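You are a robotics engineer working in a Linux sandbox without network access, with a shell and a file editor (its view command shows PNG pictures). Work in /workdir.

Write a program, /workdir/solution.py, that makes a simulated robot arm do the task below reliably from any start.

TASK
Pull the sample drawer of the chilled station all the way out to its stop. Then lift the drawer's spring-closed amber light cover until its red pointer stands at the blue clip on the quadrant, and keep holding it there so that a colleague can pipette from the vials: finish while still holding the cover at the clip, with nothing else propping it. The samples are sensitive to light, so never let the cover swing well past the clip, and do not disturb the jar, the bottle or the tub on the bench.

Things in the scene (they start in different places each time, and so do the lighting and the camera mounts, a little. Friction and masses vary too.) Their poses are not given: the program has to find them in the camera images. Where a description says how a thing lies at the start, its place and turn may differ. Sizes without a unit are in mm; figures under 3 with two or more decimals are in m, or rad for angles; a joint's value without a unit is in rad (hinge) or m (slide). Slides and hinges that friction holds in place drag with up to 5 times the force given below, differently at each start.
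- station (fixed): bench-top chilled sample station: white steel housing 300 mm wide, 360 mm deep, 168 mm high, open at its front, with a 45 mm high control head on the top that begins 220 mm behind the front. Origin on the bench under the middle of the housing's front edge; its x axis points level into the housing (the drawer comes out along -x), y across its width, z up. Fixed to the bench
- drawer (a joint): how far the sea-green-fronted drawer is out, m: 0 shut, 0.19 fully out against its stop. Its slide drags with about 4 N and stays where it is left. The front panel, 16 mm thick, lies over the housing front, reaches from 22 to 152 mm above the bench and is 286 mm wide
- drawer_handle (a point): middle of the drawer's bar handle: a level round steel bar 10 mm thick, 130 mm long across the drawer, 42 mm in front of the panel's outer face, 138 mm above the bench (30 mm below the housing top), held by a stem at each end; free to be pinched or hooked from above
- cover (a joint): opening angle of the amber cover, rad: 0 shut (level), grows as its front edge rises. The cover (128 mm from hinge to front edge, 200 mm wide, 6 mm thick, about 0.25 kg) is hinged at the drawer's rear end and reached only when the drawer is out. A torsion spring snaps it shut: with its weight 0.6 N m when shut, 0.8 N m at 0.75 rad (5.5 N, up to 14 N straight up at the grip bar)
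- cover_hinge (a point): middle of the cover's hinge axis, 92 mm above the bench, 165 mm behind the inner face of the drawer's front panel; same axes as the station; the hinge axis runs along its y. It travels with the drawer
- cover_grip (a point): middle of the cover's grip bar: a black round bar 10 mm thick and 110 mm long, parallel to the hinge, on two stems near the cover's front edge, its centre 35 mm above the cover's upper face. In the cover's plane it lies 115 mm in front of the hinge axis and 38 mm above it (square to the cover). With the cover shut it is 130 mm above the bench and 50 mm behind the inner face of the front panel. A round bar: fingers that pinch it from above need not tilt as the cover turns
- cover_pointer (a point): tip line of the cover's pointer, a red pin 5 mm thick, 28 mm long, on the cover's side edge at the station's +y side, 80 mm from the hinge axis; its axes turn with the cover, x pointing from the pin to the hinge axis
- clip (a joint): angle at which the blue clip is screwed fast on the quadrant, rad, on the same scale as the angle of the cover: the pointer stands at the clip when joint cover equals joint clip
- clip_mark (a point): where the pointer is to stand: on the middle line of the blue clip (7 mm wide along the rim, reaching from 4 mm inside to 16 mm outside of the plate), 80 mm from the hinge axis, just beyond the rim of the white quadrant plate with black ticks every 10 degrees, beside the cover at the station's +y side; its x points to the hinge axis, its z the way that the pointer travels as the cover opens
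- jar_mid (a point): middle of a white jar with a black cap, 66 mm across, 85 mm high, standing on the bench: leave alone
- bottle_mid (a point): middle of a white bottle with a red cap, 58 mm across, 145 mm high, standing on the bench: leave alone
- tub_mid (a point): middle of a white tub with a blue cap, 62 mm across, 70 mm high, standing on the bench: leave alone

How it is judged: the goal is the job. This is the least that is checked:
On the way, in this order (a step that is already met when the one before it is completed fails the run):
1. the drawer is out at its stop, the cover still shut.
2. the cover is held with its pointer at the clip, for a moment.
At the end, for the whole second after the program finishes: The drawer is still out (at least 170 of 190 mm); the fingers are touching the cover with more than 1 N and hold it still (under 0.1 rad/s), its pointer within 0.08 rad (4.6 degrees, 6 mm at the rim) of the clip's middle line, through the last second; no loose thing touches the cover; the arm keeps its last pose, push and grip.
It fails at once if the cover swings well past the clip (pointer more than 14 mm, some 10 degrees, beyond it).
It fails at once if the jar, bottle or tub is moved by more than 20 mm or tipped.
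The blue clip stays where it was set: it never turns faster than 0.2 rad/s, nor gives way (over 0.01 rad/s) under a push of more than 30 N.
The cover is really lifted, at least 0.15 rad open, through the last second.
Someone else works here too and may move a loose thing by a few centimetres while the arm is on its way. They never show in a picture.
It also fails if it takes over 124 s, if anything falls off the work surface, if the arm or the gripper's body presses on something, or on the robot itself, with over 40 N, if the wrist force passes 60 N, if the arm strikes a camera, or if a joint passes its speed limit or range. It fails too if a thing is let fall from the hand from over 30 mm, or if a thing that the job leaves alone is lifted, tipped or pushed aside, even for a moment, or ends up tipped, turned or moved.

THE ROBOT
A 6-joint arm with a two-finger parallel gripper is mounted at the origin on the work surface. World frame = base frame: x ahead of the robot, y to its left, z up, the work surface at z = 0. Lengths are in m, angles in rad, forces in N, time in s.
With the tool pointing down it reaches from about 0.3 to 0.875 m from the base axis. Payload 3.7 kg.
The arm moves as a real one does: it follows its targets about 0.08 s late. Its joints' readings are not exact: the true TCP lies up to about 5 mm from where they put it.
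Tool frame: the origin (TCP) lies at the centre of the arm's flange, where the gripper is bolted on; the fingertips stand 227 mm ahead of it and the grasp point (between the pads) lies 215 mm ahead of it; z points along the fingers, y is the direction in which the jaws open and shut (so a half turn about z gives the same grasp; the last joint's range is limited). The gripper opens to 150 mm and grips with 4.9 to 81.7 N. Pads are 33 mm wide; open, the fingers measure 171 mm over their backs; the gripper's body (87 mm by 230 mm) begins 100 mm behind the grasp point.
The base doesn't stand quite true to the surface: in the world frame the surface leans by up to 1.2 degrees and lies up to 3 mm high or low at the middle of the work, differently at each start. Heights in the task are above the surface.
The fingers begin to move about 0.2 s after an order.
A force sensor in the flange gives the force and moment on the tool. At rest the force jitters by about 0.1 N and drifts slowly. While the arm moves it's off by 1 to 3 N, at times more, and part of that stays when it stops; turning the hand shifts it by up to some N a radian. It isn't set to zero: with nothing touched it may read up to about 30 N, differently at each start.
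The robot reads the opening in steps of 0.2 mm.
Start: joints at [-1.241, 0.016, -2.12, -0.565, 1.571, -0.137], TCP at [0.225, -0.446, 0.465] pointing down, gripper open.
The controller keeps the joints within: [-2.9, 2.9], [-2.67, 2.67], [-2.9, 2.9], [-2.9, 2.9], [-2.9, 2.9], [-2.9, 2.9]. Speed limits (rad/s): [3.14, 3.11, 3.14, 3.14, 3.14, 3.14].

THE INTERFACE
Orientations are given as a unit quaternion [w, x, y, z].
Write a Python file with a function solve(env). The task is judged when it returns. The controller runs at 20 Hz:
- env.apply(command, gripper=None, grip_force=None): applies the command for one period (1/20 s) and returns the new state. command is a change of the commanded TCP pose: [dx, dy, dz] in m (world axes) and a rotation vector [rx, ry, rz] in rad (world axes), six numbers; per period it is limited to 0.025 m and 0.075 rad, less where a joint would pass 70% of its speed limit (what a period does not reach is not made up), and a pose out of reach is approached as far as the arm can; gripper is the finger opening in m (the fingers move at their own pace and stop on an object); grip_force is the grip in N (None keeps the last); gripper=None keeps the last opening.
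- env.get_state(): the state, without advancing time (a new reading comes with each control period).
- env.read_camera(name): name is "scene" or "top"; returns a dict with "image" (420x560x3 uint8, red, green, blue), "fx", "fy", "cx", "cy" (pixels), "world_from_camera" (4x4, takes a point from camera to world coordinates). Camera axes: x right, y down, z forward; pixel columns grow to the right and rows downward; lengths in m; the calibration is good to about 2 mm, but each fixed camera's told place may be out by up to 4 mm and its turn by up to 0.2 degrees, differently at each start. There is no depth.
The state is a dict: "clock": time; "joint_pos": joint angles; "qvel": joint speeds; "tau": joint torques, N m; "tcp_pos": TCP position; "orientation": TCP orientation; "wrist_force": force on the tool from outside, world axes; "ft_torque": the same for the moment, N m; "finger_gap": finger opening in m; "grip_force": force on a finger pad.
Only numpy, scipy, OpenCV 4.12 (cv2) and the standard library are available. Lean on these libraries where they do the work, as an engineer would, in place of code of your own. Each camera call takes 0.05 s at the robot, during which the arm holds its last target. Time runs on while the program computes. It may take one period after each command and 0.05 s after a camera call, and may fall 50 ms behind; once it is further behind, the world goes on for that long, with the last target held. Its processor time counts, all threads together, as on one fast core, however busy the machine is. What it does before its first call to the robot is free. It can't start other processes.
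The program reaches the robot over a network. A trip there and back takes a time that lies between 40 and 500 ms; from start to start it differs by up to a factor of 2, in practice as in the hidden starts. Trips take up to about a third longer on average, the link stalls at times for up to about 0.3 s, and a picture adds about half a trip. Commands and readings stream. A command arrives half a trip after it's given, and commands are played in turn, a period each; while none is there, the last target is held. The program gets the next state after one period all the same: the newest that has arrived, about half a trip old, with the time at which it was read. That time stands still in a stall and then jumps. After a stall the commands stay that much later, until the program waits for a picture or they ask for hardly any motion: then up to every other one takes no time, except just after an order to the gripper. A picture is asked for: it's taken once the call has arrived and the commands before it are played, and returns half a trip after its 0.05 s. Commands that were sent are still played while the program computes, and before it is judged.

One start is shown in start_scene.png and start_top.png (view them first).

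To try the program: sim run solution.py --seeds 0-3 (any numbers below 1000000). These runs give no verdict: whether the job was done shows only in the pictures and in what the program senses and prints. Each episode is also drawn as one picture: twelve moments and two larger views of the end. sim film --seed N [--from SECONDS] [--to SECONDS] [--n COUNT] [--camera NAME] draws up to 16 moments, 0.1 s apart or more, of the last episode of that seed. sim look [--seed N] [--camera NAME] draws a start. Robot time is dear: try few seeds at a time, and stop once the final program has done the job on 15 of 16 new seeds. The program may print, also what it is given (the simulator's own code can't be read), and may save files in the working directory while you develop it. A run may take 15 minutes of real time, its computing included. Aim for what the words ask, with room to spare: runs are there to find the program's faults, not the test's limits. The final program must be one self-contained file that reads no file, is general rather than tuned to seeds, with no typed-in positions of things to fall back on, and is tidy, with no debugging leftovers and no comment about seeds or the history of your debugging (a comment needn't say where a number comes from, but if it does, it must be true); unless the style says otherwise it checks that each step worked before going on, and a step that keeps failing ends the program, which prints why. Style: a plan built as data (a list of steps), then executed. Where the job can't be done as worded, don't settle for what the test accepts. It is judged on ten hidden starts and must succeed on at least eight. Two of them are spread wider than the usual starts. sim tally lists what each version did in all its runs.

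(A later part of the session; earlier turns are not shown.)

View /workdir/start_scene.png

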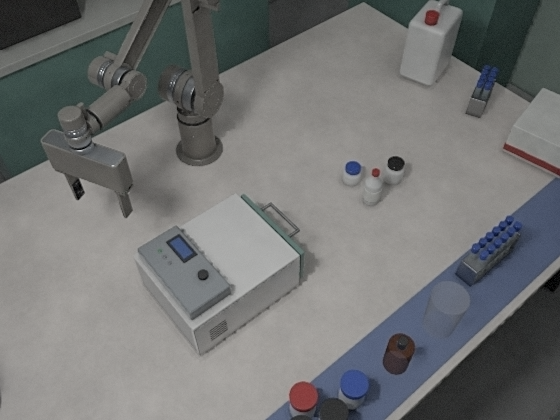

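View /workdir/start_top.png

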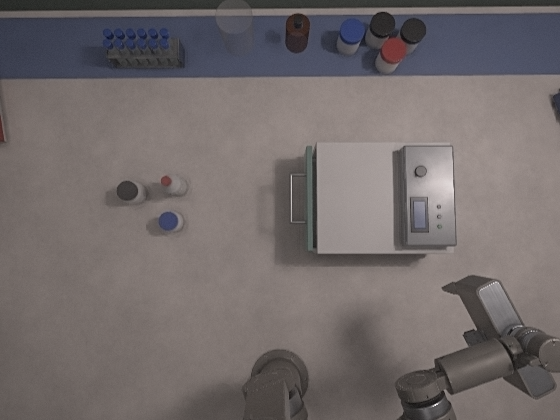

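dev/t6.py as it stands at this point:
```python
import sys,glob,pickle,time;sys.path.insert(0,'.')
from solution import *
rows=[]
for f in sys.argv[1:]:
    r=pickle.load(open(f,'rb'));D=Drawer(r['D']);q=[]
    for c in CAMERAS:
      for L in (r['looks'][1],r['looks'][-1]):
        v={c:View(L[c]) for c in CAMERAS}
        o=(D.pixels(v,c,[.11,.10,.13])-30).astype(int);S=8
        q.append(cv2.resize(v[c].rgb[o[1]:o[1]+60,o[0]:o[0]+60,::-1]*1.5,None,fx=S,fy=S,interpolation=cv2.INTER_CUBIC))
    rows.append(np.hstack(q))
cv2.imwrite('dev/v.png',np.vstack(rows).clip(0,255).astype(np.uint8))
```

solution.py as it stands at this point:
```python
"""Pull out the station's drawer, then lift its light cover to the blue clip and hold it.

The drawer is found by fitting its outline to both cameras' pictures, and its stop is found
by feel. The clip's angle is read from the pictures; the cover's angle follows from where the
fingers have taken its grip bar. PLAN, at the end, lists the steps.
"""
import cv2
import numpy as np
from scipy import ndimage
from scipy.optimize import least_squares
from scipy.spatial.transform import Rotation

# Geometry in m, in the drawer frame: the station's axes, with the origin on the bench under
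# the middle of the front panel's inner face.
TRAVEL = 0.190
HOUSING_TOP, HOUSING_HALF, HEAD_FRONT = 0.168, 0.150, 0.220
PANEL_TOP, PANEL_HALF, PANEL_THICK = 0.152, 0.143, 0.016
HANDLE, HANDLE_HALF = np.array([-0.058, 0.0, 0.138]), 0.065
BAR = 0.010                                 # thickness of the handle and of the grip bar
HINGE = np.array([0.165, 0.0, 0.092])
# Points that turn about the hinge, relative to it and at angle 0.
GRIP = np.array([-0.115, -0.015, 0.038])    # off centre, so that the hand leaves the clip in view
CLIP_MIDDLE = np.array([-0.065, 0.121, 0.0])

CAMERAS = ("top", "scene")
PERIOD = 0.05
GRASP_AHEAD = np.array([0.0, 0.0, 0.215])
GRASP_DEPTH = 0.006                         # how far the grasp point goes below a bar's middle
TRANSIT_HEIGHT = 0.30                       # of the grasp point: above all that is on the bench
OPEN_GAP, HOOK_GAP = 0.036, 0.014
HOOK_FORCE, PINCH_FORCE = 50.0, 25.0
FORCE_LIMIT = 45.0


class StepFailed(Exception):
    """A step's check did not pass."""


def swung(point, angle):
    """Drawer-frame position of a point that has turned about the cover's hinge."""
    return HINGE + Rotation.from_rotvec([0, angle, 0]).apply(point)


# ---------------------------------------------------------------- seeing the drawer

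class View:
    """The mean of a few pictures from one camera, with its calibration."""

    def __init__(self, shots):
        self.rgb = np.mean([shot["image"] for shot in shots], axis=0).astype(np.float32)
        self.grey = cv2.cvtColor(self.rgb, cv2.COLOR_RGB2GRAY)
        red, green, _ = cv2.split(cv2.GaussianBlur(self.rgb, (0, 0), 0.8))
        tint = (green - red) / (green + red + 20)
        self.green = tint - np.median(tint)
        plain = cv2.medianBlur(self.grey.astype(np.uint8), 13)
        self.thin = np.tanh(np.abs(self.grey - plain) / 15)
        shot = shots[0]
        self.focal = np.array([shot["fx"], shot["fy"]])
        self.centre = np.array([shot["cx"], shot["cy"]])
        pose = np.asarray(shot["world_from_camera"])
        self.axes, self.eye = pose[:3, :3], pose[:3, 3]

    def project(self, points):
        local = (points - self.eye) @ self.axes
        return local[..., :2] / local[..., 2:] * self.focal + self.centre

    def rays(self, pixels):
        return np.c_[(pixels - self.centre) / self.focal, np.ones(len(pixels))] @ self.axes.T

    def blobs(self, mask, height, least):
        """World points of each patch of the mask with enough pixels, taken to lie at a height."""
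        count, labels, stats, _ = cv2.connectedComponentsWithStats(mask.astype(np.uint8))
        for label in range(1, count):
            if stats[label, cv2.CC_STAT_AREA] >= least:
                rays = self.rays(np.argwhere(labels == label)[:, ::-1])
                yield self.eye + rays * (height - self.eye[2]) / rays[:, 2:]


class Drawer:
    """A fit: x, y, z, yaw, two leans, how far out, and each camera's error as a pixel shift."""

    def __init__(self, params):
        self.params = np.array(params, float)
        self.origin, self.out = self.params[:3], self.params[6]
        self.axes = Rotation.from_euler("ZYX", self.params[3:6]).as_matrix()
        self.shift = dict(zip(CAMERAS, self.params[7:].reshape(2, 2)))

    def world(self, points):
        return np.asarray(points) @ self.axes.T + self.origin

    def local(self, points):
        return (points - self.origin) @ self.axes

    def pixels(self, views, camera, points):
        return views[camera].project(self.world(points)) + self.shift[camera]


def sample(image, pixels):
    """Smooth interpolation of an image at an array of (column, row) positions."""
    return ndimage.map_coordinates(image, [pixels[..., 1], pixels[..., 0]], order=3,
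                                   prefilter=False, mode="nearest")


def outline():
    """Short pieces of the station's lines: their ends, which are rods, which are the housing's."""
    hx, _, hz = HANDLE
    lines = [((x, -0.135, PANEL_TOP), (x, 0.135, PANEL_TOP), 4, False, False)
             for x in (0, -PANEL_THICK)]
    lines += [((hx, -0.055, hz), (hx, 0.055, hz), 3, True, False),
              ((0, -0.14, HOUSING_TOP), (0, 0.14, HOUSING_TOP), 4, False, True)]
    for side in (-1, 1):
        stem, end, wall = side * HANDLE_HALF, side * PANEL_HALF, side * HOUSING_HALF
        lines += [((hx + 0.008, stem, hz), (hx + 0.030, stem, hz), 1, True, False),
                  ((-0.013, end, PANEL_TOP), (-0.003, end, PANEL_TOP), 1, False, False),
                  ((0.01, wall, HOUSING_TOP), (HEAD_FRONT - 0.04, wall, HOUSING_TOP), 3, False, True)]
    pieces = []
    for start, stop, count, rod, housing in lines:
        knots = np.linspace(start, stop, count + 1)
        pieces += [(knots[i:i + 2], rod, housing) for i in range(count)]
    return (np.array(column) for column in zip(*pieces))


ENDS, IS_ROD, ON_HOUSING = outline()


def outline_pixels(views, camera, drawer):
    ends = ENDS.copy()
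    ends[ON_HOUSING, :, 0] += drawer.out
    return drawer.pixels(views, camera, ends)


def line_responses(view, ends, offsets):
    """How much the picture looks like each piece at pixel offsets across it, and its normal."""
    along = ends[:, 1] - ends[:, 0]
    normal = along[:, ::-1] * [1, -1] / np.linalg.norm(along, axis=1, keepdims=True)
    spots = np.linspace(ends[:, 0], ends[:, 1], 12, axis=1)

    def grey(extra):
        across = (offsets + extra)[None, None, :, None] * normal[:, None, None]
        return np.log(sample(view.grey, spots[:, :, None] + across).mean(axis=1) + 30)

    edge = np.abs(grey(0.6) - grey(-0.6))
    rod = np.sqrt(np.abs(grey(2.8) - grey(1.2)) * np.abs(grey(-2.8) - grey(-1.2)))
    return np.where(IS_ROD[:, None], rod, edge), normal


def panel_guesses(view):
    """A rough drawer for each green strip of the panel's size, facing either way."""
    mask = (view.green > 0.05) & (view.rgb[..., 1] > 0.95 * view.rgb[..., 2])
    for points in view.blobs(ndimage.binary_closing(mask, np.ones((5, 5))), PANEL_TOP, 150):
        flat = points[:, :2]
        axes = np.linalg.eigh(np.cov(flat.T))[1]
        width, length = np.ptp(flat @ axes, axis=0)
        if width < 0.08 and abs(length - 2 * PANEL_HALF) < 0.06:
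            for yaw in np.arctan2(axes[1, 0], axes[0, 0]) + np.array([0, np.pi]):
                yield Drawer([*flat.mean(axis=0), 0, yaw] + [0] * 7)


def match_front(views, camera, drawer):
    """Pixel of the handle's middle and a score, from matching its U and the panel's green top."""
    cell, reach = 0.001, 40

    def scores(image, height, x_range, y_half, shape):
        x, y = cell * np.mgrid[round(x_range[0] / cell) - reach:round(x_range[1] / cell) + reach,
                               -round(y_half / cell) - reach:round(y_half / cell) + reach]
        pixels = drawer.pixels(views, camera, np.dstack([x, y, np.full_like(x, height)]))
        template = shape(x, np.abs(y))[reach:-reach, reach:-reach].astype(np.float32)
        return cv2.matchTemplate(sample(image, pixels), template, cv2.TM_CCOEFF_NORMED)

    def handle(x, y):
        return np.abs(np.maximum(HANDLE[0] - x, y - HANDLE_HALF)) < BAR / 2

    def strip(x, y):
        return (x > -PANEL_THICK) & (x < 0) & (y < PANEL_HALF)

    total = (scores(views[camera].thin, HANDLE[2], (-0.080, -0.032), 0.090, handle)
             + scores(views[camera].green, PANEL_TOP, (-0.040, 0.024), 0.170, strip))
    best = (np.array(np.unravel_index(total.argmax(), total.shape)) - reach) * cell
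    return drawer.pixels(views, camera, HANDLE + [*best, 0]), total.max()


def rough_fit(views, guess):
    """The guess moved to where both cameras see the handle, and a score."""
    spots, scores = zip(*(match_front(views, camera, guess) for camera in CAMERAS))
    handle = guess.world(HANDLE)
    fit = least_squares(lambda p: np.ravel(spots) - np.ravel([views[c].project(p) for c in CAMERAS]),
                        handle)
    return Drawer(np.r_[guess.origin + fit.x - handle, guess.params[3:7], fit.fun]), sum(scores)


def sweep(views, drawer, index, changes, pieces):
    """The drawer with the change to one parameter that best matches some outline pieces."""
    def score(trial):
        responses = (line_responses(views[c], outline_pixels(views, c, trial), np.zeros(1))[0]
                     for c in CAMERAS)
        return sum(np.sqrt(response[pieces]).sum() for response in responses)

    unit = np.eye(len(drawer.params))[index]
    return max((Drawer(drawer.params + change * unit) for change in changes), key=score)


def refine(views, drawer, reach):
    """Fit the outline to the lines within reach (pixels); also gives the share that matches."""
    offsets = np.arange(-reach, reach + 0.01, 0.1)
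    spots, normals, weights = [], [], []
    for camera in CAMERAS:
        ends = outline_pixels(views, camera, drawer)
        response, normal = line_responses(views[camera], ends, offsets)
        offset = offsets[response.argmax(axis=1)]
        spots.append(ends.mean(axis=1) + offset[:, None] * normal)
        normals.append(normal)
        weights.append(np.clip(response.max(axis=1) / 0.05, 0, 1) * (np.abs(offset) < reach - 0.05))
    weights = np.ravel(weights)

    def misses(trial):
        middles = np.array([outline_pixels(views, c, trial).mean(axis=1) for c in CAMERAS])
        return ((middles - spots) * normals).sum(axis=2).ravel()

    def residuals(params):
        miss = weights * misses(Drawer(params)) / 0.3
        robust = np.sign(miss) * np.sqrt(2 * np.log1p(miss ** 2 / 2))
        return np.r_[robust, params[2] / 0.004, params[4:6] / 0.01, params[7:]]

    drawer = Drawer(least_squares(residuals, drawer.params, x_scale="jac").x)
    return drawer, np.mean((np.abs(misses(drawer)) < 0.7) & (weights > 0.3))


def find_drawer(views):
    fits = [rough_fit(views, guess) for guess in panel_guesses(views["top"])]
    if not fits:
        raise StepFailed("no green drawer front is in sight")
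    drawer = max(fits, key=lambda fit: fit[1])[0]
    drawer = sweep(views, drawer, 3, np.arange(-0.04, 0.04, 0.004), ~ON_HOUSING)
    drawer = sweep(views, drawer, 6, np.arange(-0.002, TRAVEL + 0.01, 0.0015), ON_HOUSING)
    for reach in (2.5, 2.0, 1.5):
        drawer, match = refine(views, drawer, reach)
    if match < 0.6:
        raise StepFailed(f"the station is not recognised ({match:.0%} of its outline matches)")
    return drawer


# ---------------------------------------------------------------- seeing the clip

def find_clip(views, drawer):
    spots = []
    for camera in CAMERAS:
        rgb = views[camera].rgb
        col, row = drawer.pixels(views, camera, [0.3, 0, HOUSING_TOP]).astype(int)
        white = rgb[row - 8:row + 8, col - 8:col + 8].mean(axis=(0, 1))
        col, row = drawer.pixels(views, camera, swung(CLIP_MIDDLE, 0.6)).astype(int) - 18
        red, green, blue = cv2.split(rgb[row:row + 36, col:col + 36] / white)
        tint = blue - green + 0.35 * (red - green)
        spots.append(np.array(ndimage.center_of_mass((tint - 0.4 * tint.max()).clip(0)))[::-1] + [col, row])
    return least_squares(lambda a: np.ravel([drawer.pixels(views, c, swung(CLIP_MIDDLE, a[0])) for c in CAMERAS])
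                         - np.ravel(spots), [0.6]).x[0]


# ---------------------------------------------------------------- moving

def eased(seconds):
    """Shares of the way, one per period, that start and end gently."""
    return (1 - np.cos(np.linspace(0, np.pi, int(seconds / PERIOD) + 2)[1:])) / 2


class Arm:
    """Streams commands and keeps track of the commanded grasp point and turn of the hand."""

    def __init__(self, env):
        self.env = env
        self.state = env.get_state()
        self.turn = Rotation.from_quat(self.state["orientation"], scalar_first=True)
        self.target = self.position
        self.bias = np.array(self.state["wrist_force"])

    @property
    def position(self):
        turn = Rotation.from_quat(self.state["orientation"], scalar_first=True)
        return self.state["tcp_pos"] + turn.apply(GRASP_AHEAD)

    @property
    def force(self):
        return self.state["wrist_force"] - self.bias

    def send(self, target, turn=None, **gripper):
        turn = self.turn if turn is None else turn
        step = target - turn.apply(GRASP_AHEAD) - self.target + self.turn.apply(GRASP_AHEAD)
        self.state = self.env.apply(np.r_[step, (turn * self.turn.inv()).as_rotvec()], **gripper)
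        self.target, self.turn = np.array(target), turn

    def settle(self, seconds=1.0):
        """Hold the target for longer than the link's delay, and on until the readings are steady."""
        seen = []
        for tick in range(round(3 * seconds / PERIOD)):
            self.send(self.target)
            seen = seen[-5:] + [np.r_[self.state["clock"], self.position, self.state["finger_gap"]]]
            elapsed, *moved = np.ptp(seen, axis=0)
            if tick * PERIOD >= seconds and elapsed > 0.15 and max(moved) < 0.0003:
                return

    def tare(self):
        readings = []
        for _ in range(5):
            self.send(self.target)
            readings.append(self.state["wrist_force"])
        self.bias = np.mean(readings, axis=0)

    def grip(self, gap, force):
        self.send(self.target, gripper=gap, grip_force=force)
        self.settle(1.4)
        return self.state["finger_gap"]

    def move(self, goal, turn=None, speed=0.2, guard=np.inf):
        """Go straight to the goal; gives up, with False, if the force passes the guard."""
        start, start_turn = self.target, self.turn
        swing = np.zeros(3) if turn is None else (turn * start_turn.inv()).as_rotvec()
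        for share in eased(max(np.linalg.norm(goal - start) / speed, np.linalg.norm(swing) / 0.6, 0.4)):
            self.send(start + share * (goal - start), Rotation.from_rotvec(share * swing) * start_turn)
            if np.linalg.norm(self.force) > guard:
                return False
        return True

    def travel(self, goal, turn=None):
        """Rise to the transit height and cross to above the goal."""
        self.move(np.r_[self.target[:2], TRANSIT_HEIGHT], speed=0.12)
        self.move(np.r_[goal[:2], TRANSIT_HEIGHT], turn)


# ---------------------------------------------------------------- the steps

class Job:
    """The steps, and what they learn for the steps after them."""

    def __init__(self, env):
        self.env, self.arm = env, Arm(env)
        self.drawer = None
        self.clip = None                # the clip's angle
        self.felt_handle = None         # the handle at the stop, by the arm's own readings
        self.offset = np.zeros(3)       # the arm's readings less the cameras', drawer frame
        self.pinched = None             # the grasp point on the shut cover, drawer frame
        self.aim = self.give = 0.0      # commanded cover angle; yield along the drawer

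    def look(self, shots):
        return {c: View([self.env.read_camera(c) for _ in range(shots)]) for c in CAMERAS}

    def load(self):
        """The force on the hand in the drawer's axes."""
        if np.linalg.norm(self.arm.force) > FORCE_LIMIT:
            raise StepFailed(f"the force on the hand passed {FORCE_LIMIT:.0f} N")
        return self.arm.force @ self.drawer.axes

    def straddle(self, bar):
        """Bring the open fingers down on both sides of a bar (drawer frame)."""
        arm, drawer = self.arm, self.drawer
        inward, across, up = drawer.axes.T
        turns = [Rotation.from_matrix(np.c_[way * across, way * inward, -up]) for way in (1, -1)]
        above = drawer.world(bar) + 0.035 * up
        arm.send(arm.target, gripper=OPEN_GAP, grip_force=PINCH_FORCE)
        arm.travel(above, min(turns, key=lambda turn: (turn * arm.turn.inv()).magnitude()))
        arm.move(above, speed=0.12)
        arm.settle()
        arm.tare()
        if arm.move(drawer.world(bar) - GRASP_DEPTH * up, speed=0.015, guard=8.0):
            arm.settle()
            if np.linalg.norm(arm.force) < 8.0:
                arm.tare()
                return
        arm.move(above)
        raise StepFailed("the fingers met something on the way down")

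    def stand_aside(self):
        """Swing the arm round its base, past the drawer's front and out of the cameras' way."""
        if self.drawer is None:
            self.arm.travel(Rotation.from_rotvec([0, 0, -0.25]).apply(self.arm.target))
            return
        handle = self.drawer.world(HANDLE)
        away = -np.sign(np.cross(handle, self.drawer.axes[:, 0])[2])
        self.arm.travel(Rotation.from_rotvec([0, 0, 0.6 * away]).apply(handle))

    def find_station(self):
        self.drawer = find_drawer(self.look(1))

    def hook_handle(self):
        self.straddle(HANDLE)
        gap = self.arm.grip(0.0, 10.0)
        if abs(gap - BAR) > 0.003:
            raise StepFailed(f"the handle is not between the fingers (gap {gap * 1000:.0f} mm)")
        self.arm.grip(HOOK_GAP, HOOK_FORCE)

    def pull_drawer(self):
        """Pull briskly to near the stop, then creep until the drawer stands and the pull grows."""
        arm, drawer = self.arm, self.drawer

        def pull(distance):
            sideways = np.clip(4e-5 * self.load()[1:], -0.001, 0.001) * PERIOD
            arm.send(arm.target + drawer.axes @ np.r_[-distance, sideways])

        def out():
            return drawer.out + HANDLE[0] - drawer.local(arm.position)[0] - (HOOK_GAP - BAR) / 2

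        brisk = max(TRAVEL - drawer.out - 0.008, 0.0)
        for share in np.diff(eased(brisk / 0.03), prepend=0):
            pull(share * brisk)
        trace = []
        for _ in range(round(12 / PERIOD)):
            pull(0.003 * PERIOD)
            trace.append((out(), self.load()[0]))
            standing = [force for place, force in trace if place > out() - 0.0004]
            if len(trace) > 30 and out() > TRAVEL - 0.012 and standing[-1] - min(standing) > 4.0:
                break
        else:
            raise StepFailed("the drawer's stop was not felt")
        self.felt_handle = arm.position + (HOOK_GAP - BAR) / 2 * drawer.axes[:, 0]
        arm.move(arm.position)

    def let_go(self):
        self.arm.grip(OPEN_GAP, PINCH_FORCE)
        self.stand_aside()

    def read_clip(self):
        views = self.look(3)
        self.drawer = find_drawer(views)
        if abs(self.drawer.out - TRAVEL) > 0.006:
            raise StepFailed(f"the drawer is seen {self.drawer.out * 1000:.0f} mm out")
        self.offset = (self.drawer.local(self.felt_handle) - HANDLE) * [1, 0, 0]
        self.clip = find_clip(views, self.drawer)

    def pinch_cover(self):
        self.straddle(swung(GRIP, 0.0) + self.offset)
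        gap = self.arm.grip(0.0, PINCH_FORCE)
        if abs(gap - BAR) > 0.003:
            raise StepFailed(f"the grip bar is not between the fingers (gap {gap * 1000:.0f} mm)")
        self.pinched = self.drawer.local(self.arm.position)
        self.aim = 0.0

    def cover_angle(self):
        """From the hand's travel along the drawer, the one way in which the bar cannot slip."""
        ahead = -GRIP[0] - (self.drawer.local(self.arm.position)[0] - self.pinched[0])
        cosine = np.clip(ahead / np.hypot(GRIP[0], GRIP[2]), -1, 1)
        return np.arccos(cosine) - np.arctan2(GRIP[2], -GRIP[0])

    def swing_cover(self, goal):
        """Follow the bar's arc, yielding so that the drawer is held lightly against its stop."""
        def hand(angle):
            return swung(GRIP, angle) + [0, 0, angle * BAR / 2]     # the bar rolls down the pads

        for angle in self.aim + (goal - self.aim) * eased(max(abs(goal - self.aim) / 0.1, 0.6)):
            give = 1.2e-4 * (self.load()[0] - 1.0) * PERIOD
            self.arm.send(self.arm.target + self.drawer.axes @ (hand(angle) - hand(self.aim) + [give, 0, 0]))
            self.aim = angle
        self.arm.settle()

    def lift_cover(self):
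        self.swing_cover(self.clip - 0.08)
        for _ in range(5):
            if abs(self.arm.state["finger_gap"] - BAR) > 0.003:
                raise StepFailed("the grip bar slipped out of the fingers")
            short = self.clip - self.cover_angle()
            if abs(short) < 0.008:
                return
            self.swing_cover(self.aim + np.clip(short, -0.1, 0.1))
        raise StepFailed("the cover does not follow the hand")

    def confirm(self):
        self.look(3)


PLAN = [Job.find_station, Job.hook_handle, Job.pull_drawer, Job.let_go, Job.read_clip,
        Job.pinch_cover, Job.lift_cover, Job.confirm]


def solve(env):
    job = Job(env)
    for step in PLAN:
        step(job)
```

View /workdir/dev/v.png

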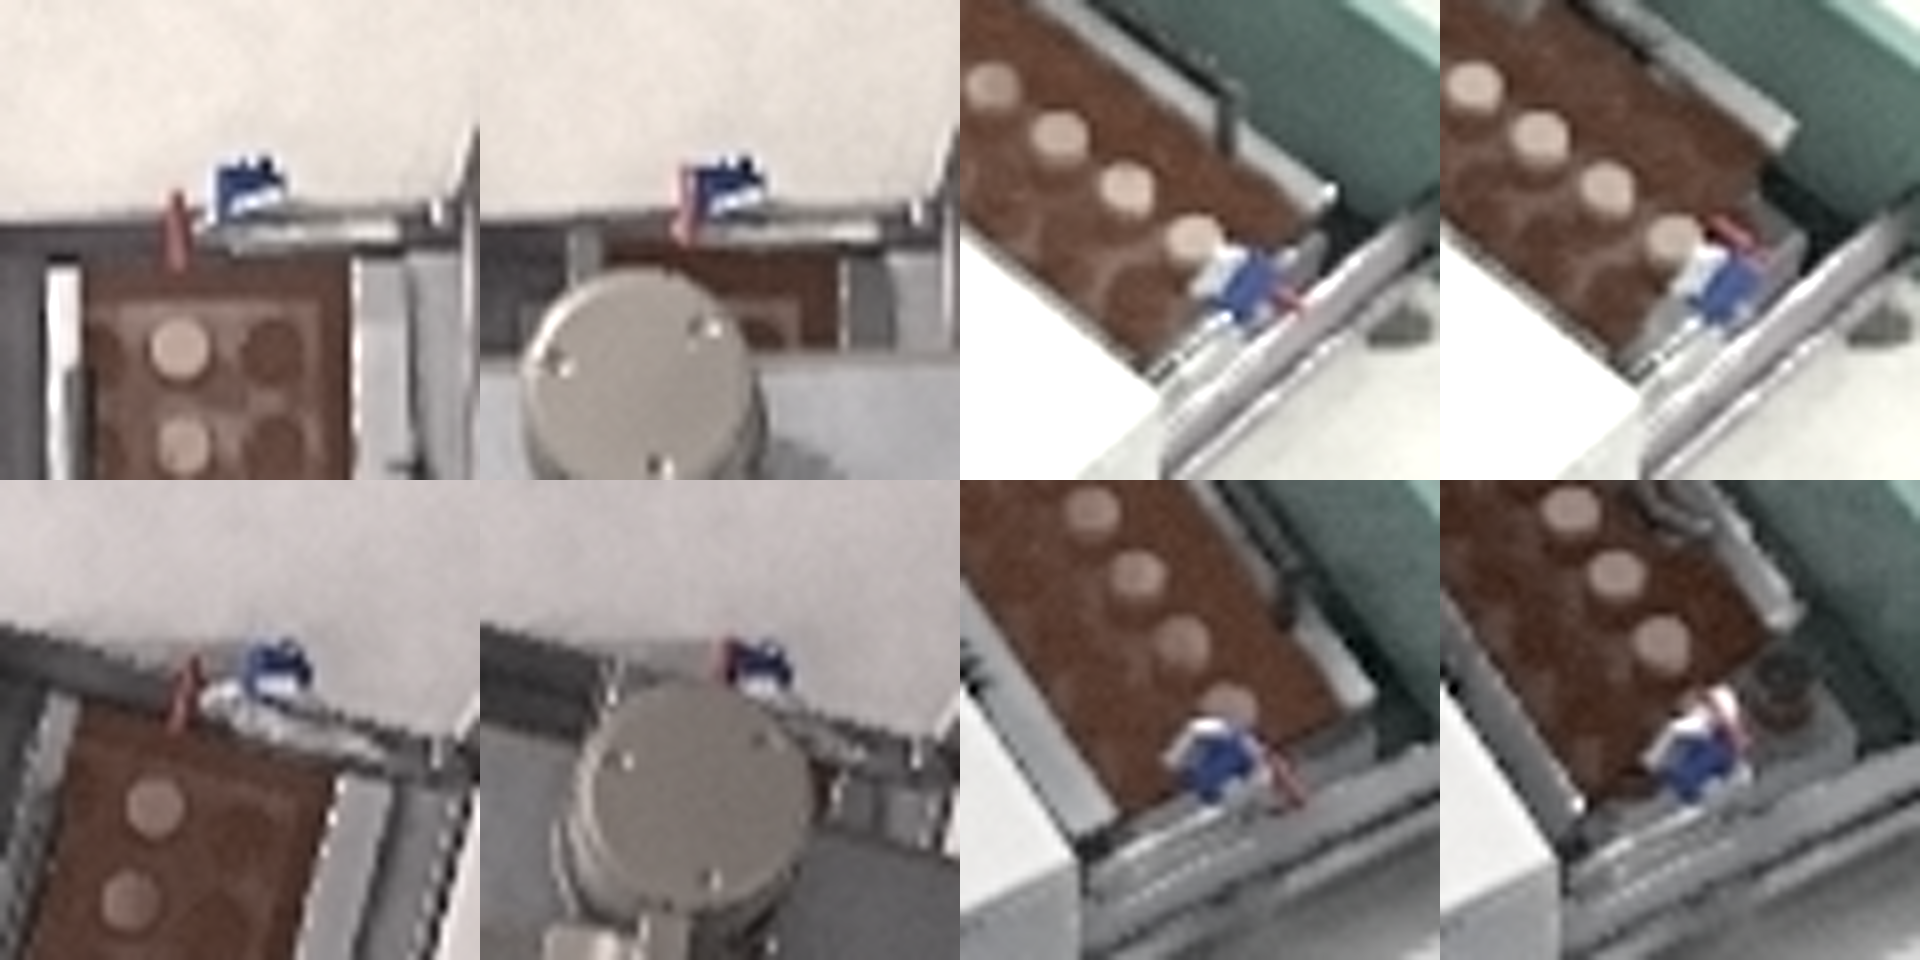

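```bash
cd /workdir; cat > dev/t7.py <<'E'
import sys,glob,pickle,time;sys.path.insert(0,'.')
from solution import *
np.set_printoptions(precision=3,suppress=True,linewidth=200)
data=[];N=22;S=4
for f in sorted(glob.glob('dev/e_*.pkl')+glob.glob('dev/r_*.pkl')):
    r=pickle.load(open(f,'rb'));L=r['open'] if 'open' in r else r['looks'][1]
    v={c:View(L[c]) for c in CAMERAS};D=find_drawer(v);a=find_clip(v,D);it=[]
    for c in CAMERAS:
        col,row=D.pixels(v,c,[.3,0,.168]).astype(int);wh=v[c].rgb[row-8:row+8,col-8:col+8].mean((0,1))
        o=D.pixels(v,c,swung(CLIP_MIDDLE,a)).round().astype(int)-N//2
        im=v[c].rgb[o[1]:o[1]+N,o[0]:o[0]+N]/wh
        g=(np.arange(N*S)+.5)/S-.5;px=np.dstack(np.meshgrid(g,g)).reshape(-1,2)+o-D.shift[c]
        it.append((im,D.local(v[c].eye)-HINGE,v[c].rays(px)@D.axes))
    data.append((a,it))
def box(e,d,lo,hi):
    t1=(lo-e)/d;t2=(hi-e)/d;return np.minimum(t1,t2).max(1),np.maximum(t1,t2).min(1)
def soft(x):return np.clip(x/.001+.5,0,1)
def rend(e,d,a,p,knob):
    r0,r1,y0,y1,yp,Rp,sig,rc,rk,yk0,yk1=p[:11]*1e-3
    R=Rotation.from_rotvec([0,a,0]).as_matrix();e=e@R;d=d@R
    tn,tf=box(e,d,np.array([-r1,y0,-.0035]),np.array([-r0,y1,.0035]))
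    tp=(yp-e[1])/d[:,1];P=e+d*tp[:,None];pl=soft(Rp-np.hypot(P[:,0],P[:,2]))
    al=soft((tf-tn)/2)*(1-pl*soft((tn-tp)/3))
    if knob:
        k=0
        for y in np.linspace(yk0,yk1,7):
            P=e+d*((y-e[1])/d[:,1])[:,None];k=np.maximum(k,soft((rk-np.hypot(P[:,0]+rc,P[:,2]))/2))
        al=np.maximum(al,k*(1-pl*(e[1]<yp)))
    al=cv2.resize(al.reshape(N*S,N*S),(N,N),interpolation=cv2.INTER_AREA)
    return al,cv2.GaussianBlur(al,(13,13),sig*1e3)
def tint(im):return im[...,2]-im[...,1]+.4*(im[...,0]-im[...,1])
def res1(x,a,p,knob):
    im,e,d=x;m=rend(e,d,a,p,knob)[1].ravel();t=tint(im).ravel();t=t/t.max();A=np.c_[m,m*0+1]
    return t-A@np.linalg.lstsq(A,t,rcond=None)[0]
p0=np.array([54,76,109,130,114,72,1.5,63,8,120,128.]);rows=[]
for knob in(0,1):
    def res(q):return np.concatenate([res1(x,q[11+i],q,knob) for i,(a,it) in enumerate(data) for x in it]+[(q[:11]-p0)*.02])
    s=least_squares(res,np.r_[p0,[a for a,_ in data]],diff_step=1e-3,x_scale=np.r_[np.ones(11),[.02]*len(data)],max_nfev=25)
    print(knob,s.cost,s.x[:11]);print('cent',np.array([a for a,_ in data]));print('both',s.x[11:])
    for k in(0,1):print(CAMERAS[k],np.array([least_squares(lambda a:res1(it[k],a[0],s.x,knob),[a],diff_step=1e-2).x[0] for a,it in data]))
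for i,(a,it) in enumerate(data):
    q=[]
    for x in it:
        al,b=rend(*x[1:],s.x[11+i],s.x,1);t=tint(x[0])
        q+=[x[0][...,::-1]*230]+[np.dstack([z]*3) for z in(al*255,t/t.max()*255,128+600*res1(x,s.x[11+i],s.x,1).reshape(N,N))]
    rows.append(np.hstack(q))
cv2.imwrite('dev/v.png',cv2.resize(np.vstack(rows[:8]).clip(0,255).astype(np.uint8),None,fx=10,fy=10,interpolation=cv2.INTER_NEAREST))
E
time python3 dev/t7.py
```

View /workdir/dev/v.png

```text
0 13.363256096175869 [ 51.71   77.907 109.378 128.049 110.544  85.636   1.898  63.      8.    120.    128.   ]
cent [0.722 0.529 0.522 0.665]
both [0.733 0.525 0.511 0.683]
top [0.729 0.552 0.55  0.657]
scene [0.742 0.438 0.468 0.707]
1 13.164898325101923 [ 51.069  77.704 109.642 126.862 110.658  84.133   1.854  67.832   6.615 122.224 128.555]
cent [0.722 0.529 0.522 0.665]
both [0.732 0.525 0.524 0.682]
top [0.725 0.55  0.545 0.652]
scene [0.742 0.442 0.475 0.708]

real	0m9.659s
user	0m16.254s
sys	0m0.144s
```

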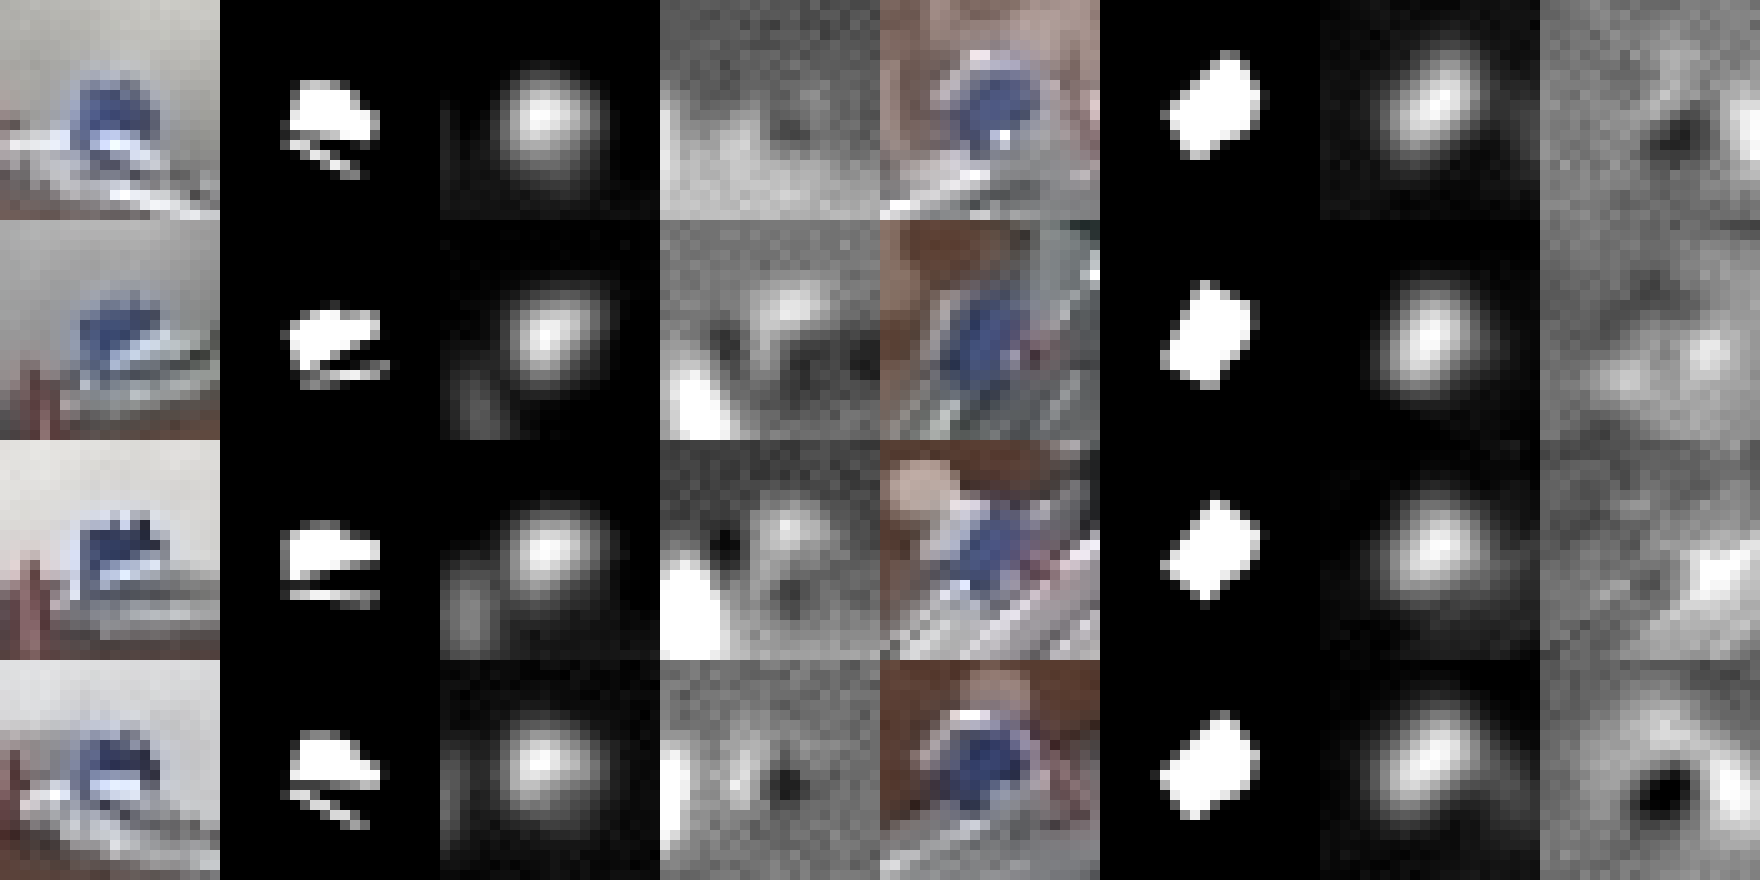

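```bash
cd /workdir; python3 - <<'E'
s=open('solution.py').read()
s=s.replace('''give = 1.2e-4 * (self.load()[0] - 1.0) * PERIOD''','''give = [1.2e-4, 0.6e-4, 0] * (self.load() - [1.0, 0, 0]) * PERIOD''').replace("+ [give, 0, 0]))","+ give))")
open('solution.py','w').write(s)
E
cat solution.py dev/rec.py > dev/exp2.py; sim run dev/exp2.py --seeds 4-7
cat > dev/t8.py <<'E'
exec(open('dev/t7.py').read().split('def box')[0])
from scipy.optimize import minimize
def box(e,d,lo,hi):
    t1=(lo-e)/d;t2=(hi-e)/d;return np.minimum(t1,t2).max(1),np.maximum(t1,t2).min(1)
def soft(x):return np.clip(x/.001+.5,0,1)
def rend(e,d,a,p,w=.0035):
    r0,r1,y0,y1,yp,Rp=p[:6]*1e-3
    R=Rotation.from_rotvec([0,a,0]).as_matrix();e=e@R;d=d@R
    tn,tf=box(e,d,np.array([-r1,y0,-w]),np.array([-r0,y1,w]));hid=0
    for y in(yp-.0015,yp+.0015):
        tp=(y-e[1])/d[:,1];P=e+d*tp[:,None];hid=np.maximum(hid,soft(Rp-np.hypot(P[:,0],P[:,2]))*soft((tn-tp)/3))
    al=soft((tf-tn)/2)*(1-hid)
    return cv2.resize(al.reshape(N*S,N*S),(N,N),interpolation=cv2.INTER_AREA)
G=lambda a,s:cv2.GaussianBlur(a,(13,13),s)
def tint(im):return im[...,2]-im[...,1]+.4*(im[...,0]-im[...,1])
def cost(x,a,p):
    im,e,d=x;al=rend(e,d,a,p);pin=rend(e,d,0,np.r_[77.8,82.2,100,128,p[4:6]],.0022)*(1-al)
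    t=tint(im).ravel();A=np.c_[G(al,p[6]).ravel(),G(pin,p[6]).ravel(),t*0+1]
    c=np.var(t-A@np.linalg.lstsq(A,t,rcond=None)[0])/np.var(t)
    g=np.ravel(np.gradient(np.log(im[...,0]+.1)));m=np.ravel(np.gradient(G(al,.4)))
    return np.array([c,g@m/np.linalg.norm(g)/np.linalg.norm(m)])
def best(f,a):
    A=a+np.arange(-.15,.151,.01);c=np.array([f(x) for x in A]);o=[]
    for y in c.reshape(len(A),-1).T:
        i=np.clip(y.argmin(),2,len(A)-3);k=np.polyfit(A[i-2:i+3],y[i-2:i+3],2);o.append(-k[1]/2/k[0])
    return np.array(o)
p=np.array([53,76,109,129,113,72,1.8]);an=np.array([a for a,_ in data])
sc=np.r_[np.ones(6),.1,[.03]*len(an)]
def F(z):
    q=z*sc;f=lambda p,A:np.array([sum(cost(x,a,p).sum() for x in it) for a,(_,it) in zip(A,data)])
    g=[(f(q[:7]+.2*e*sc[:7],q[7:])-f(q[:7]-.2*e*sc[:7],q[7:])).sum()/.4 for e in np.eye(7)]
    return f(q[:7],q[7:]).sum(),np.r_[g,(f(q[:7],q[7:]+.006)-f(q[:7],q[7:]-.006))/.4]
s=minimize(F,np.r_[p,an]/sc,jac=True,method='L-BFGS-B',options=dict(maxiter=30));q=s.x*sc;p=q[:7];print(p,s.fun)
print('centroid joint | top-chroma top-luma scene-chroma scene-luma')
for a,(a0,it) in zip(q[7:],data):print('%.3f %.3f'%(a0,a),best(lambda a:[cost(x,a,p) for x in it],a)-a,np.ravel([cost(x,a,p) for x in it]))
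E
time OMP_NUM_THREADS=1 python3 dev/t8.py; python3 dev/t6.py $(ls -t dev/r_*.pkl|head -4)
```

View /workdir/dev/v.png

```text
seed 4: ran (61.12 s, 0.49 s of it while the program computed)
  peaks (forces smoothed over 0.04 s; joint_speed as a share of its limit): {'wrist_N': 27.17, 'joint_speed': 0.21}
  printed:
     aim 0.317 angle 0.292 [-2.2  6.2 -6.9]
     aim 0.417 angle 0.387 [-3.4  5.3 -7.1]
     aim 0.426 angle 0.394 [-3.1  5.  -7.4]
    clip 0.3966389648775827 offset [-0.0021 -0.     -0.    ] [ 0.6479  0.1244  0.0007 -1.8263  0.0069 -0.0051  0.1896  0.723  -0.1813 -0.0303 -0.9085]
    r_381601
seed 5: ran (56.93 s, 0.45 s of it while the program computed)
  peaks (forces smoothed over 0.04 s; joint_speed as a share of its limit): {'wrist_N': 20.1, 'joint_speed': 0.21}
  printed:
     aim 0.462 angle 0.440 [-1.5  5.  -9.6]
     aim 0.562 angle 0.536 [ -3.1   4.8 -10.5]
    clip 0.5419012414594374 offset [-0.0018 -0.     -0.    ] [ 0.5406  0.0426 -0.0047 -1.7037  0.0176  0.0004  0.1883  0.0625 -0.2108 -0.3346 -0.2424]
    r_375267
seed 6: ran (60.5 s, 0.46 s of it while the program computed)
  peaks (forces smoothed over 0.04 s; joint_speed as a share of its limit): {'wrist_N': 16.06, 'joint_speed': 0.21}
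  printed:
     aim 0.522 angle 0.491 [-2.6  5.4 -8.8]
     aim 0.622 angle 0.585 [-4.9  3.4 -8.6]
     aim 0.640 angle 0.615 [-5.3 -3.6 -8.1]
     aim 0.628 angle 0.611 [ -1.2  -5.5 -12.2]
     aim 0.619 angle 0.603 [  1.2  -4.4 -13.6]
    clip 0.6024952607767007 offset [-0.0028  0.     -0.    ] [ 0.5365 -0.0144 -0.002  -1.6456  0.0076 -0.0034  0.1902  0.1885  0.2054  0.2579 -0.4013]
    r_420949
seed 7: ran (59.29 s, 0.42 s of it while the program computed)
  peaks (forces smoothed over 0.04 s; joint_speed as a share of its limit): {'wrist_N': 18.93, 'joint_speed': 0.23}
  printed:
     aim 0.620 angle 0.604 [  0.7  -4.9 -13.9]
     aim 0.716 angle 0.699 [  2.3  -4.7 -18.4]
    clip 0.699541914787783 offset [-0.0023  0.     -0.    ] [ 0.4817 -0.015  -0.0018 -1.7325  0.0266  0.0015  0.1887  0.3848 -0.3923 -0.086  -1.47  ]
    r_351388
seed 4 drawn, picture: /workdir/pics/film_12_4.png
seed 5 drawn, picture: /workdir/pics/film_12_5.png
seed 6 drawn, picture: /workdir/pics/film_12_6.png
seed 7 drawn, picture: /workdir/pics/film_12_7.png
4 run
[ 51.894  76.287 108.89  127.099 111.958  79.289   2.19 ] -6.898524497128312
centroid joint | top-chroma top-luma scene-chroma scene-luma
0.722 0.747 [-0.018  0.001  0.007  0.008] [ 0.076 -0.642  0.043 -0.419]
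0.529 0.580 [-0.019 -0.002 -0.02   0.12 ] [ 0.093 -0.641  0.03  -0.253]
0.700 0.729 [-0.006  0.012 -0.027 -0.011] [ 0.04  -0.656  0.057 -0.409]
0.522 0.599 [-0.027  0.013 -0.018 -0.011] [ 0.073 -0.661  0.044 -0.297]
0.665 0.713 [-0.05  -0.     0.014  0.042] [ 0.106 -0.583  0.09  -0.425]
0.542 0.574 [-0.026 -0.011  0.022  0.03 ] [ 0.089 -0.614  0.05  -0.451]
0.397 0.549 [-0.003  0.003 -0.004 -0.011] [ 0.056 -0.546  0.094 -0.25 ]
0.602 0.647 [-0.003  0.002 -0.034  0.019] [ 0.049 -0.705  0.069 -0.405]

real	0m56.614s
user	0m56.505s
sys	0m0.124s
```

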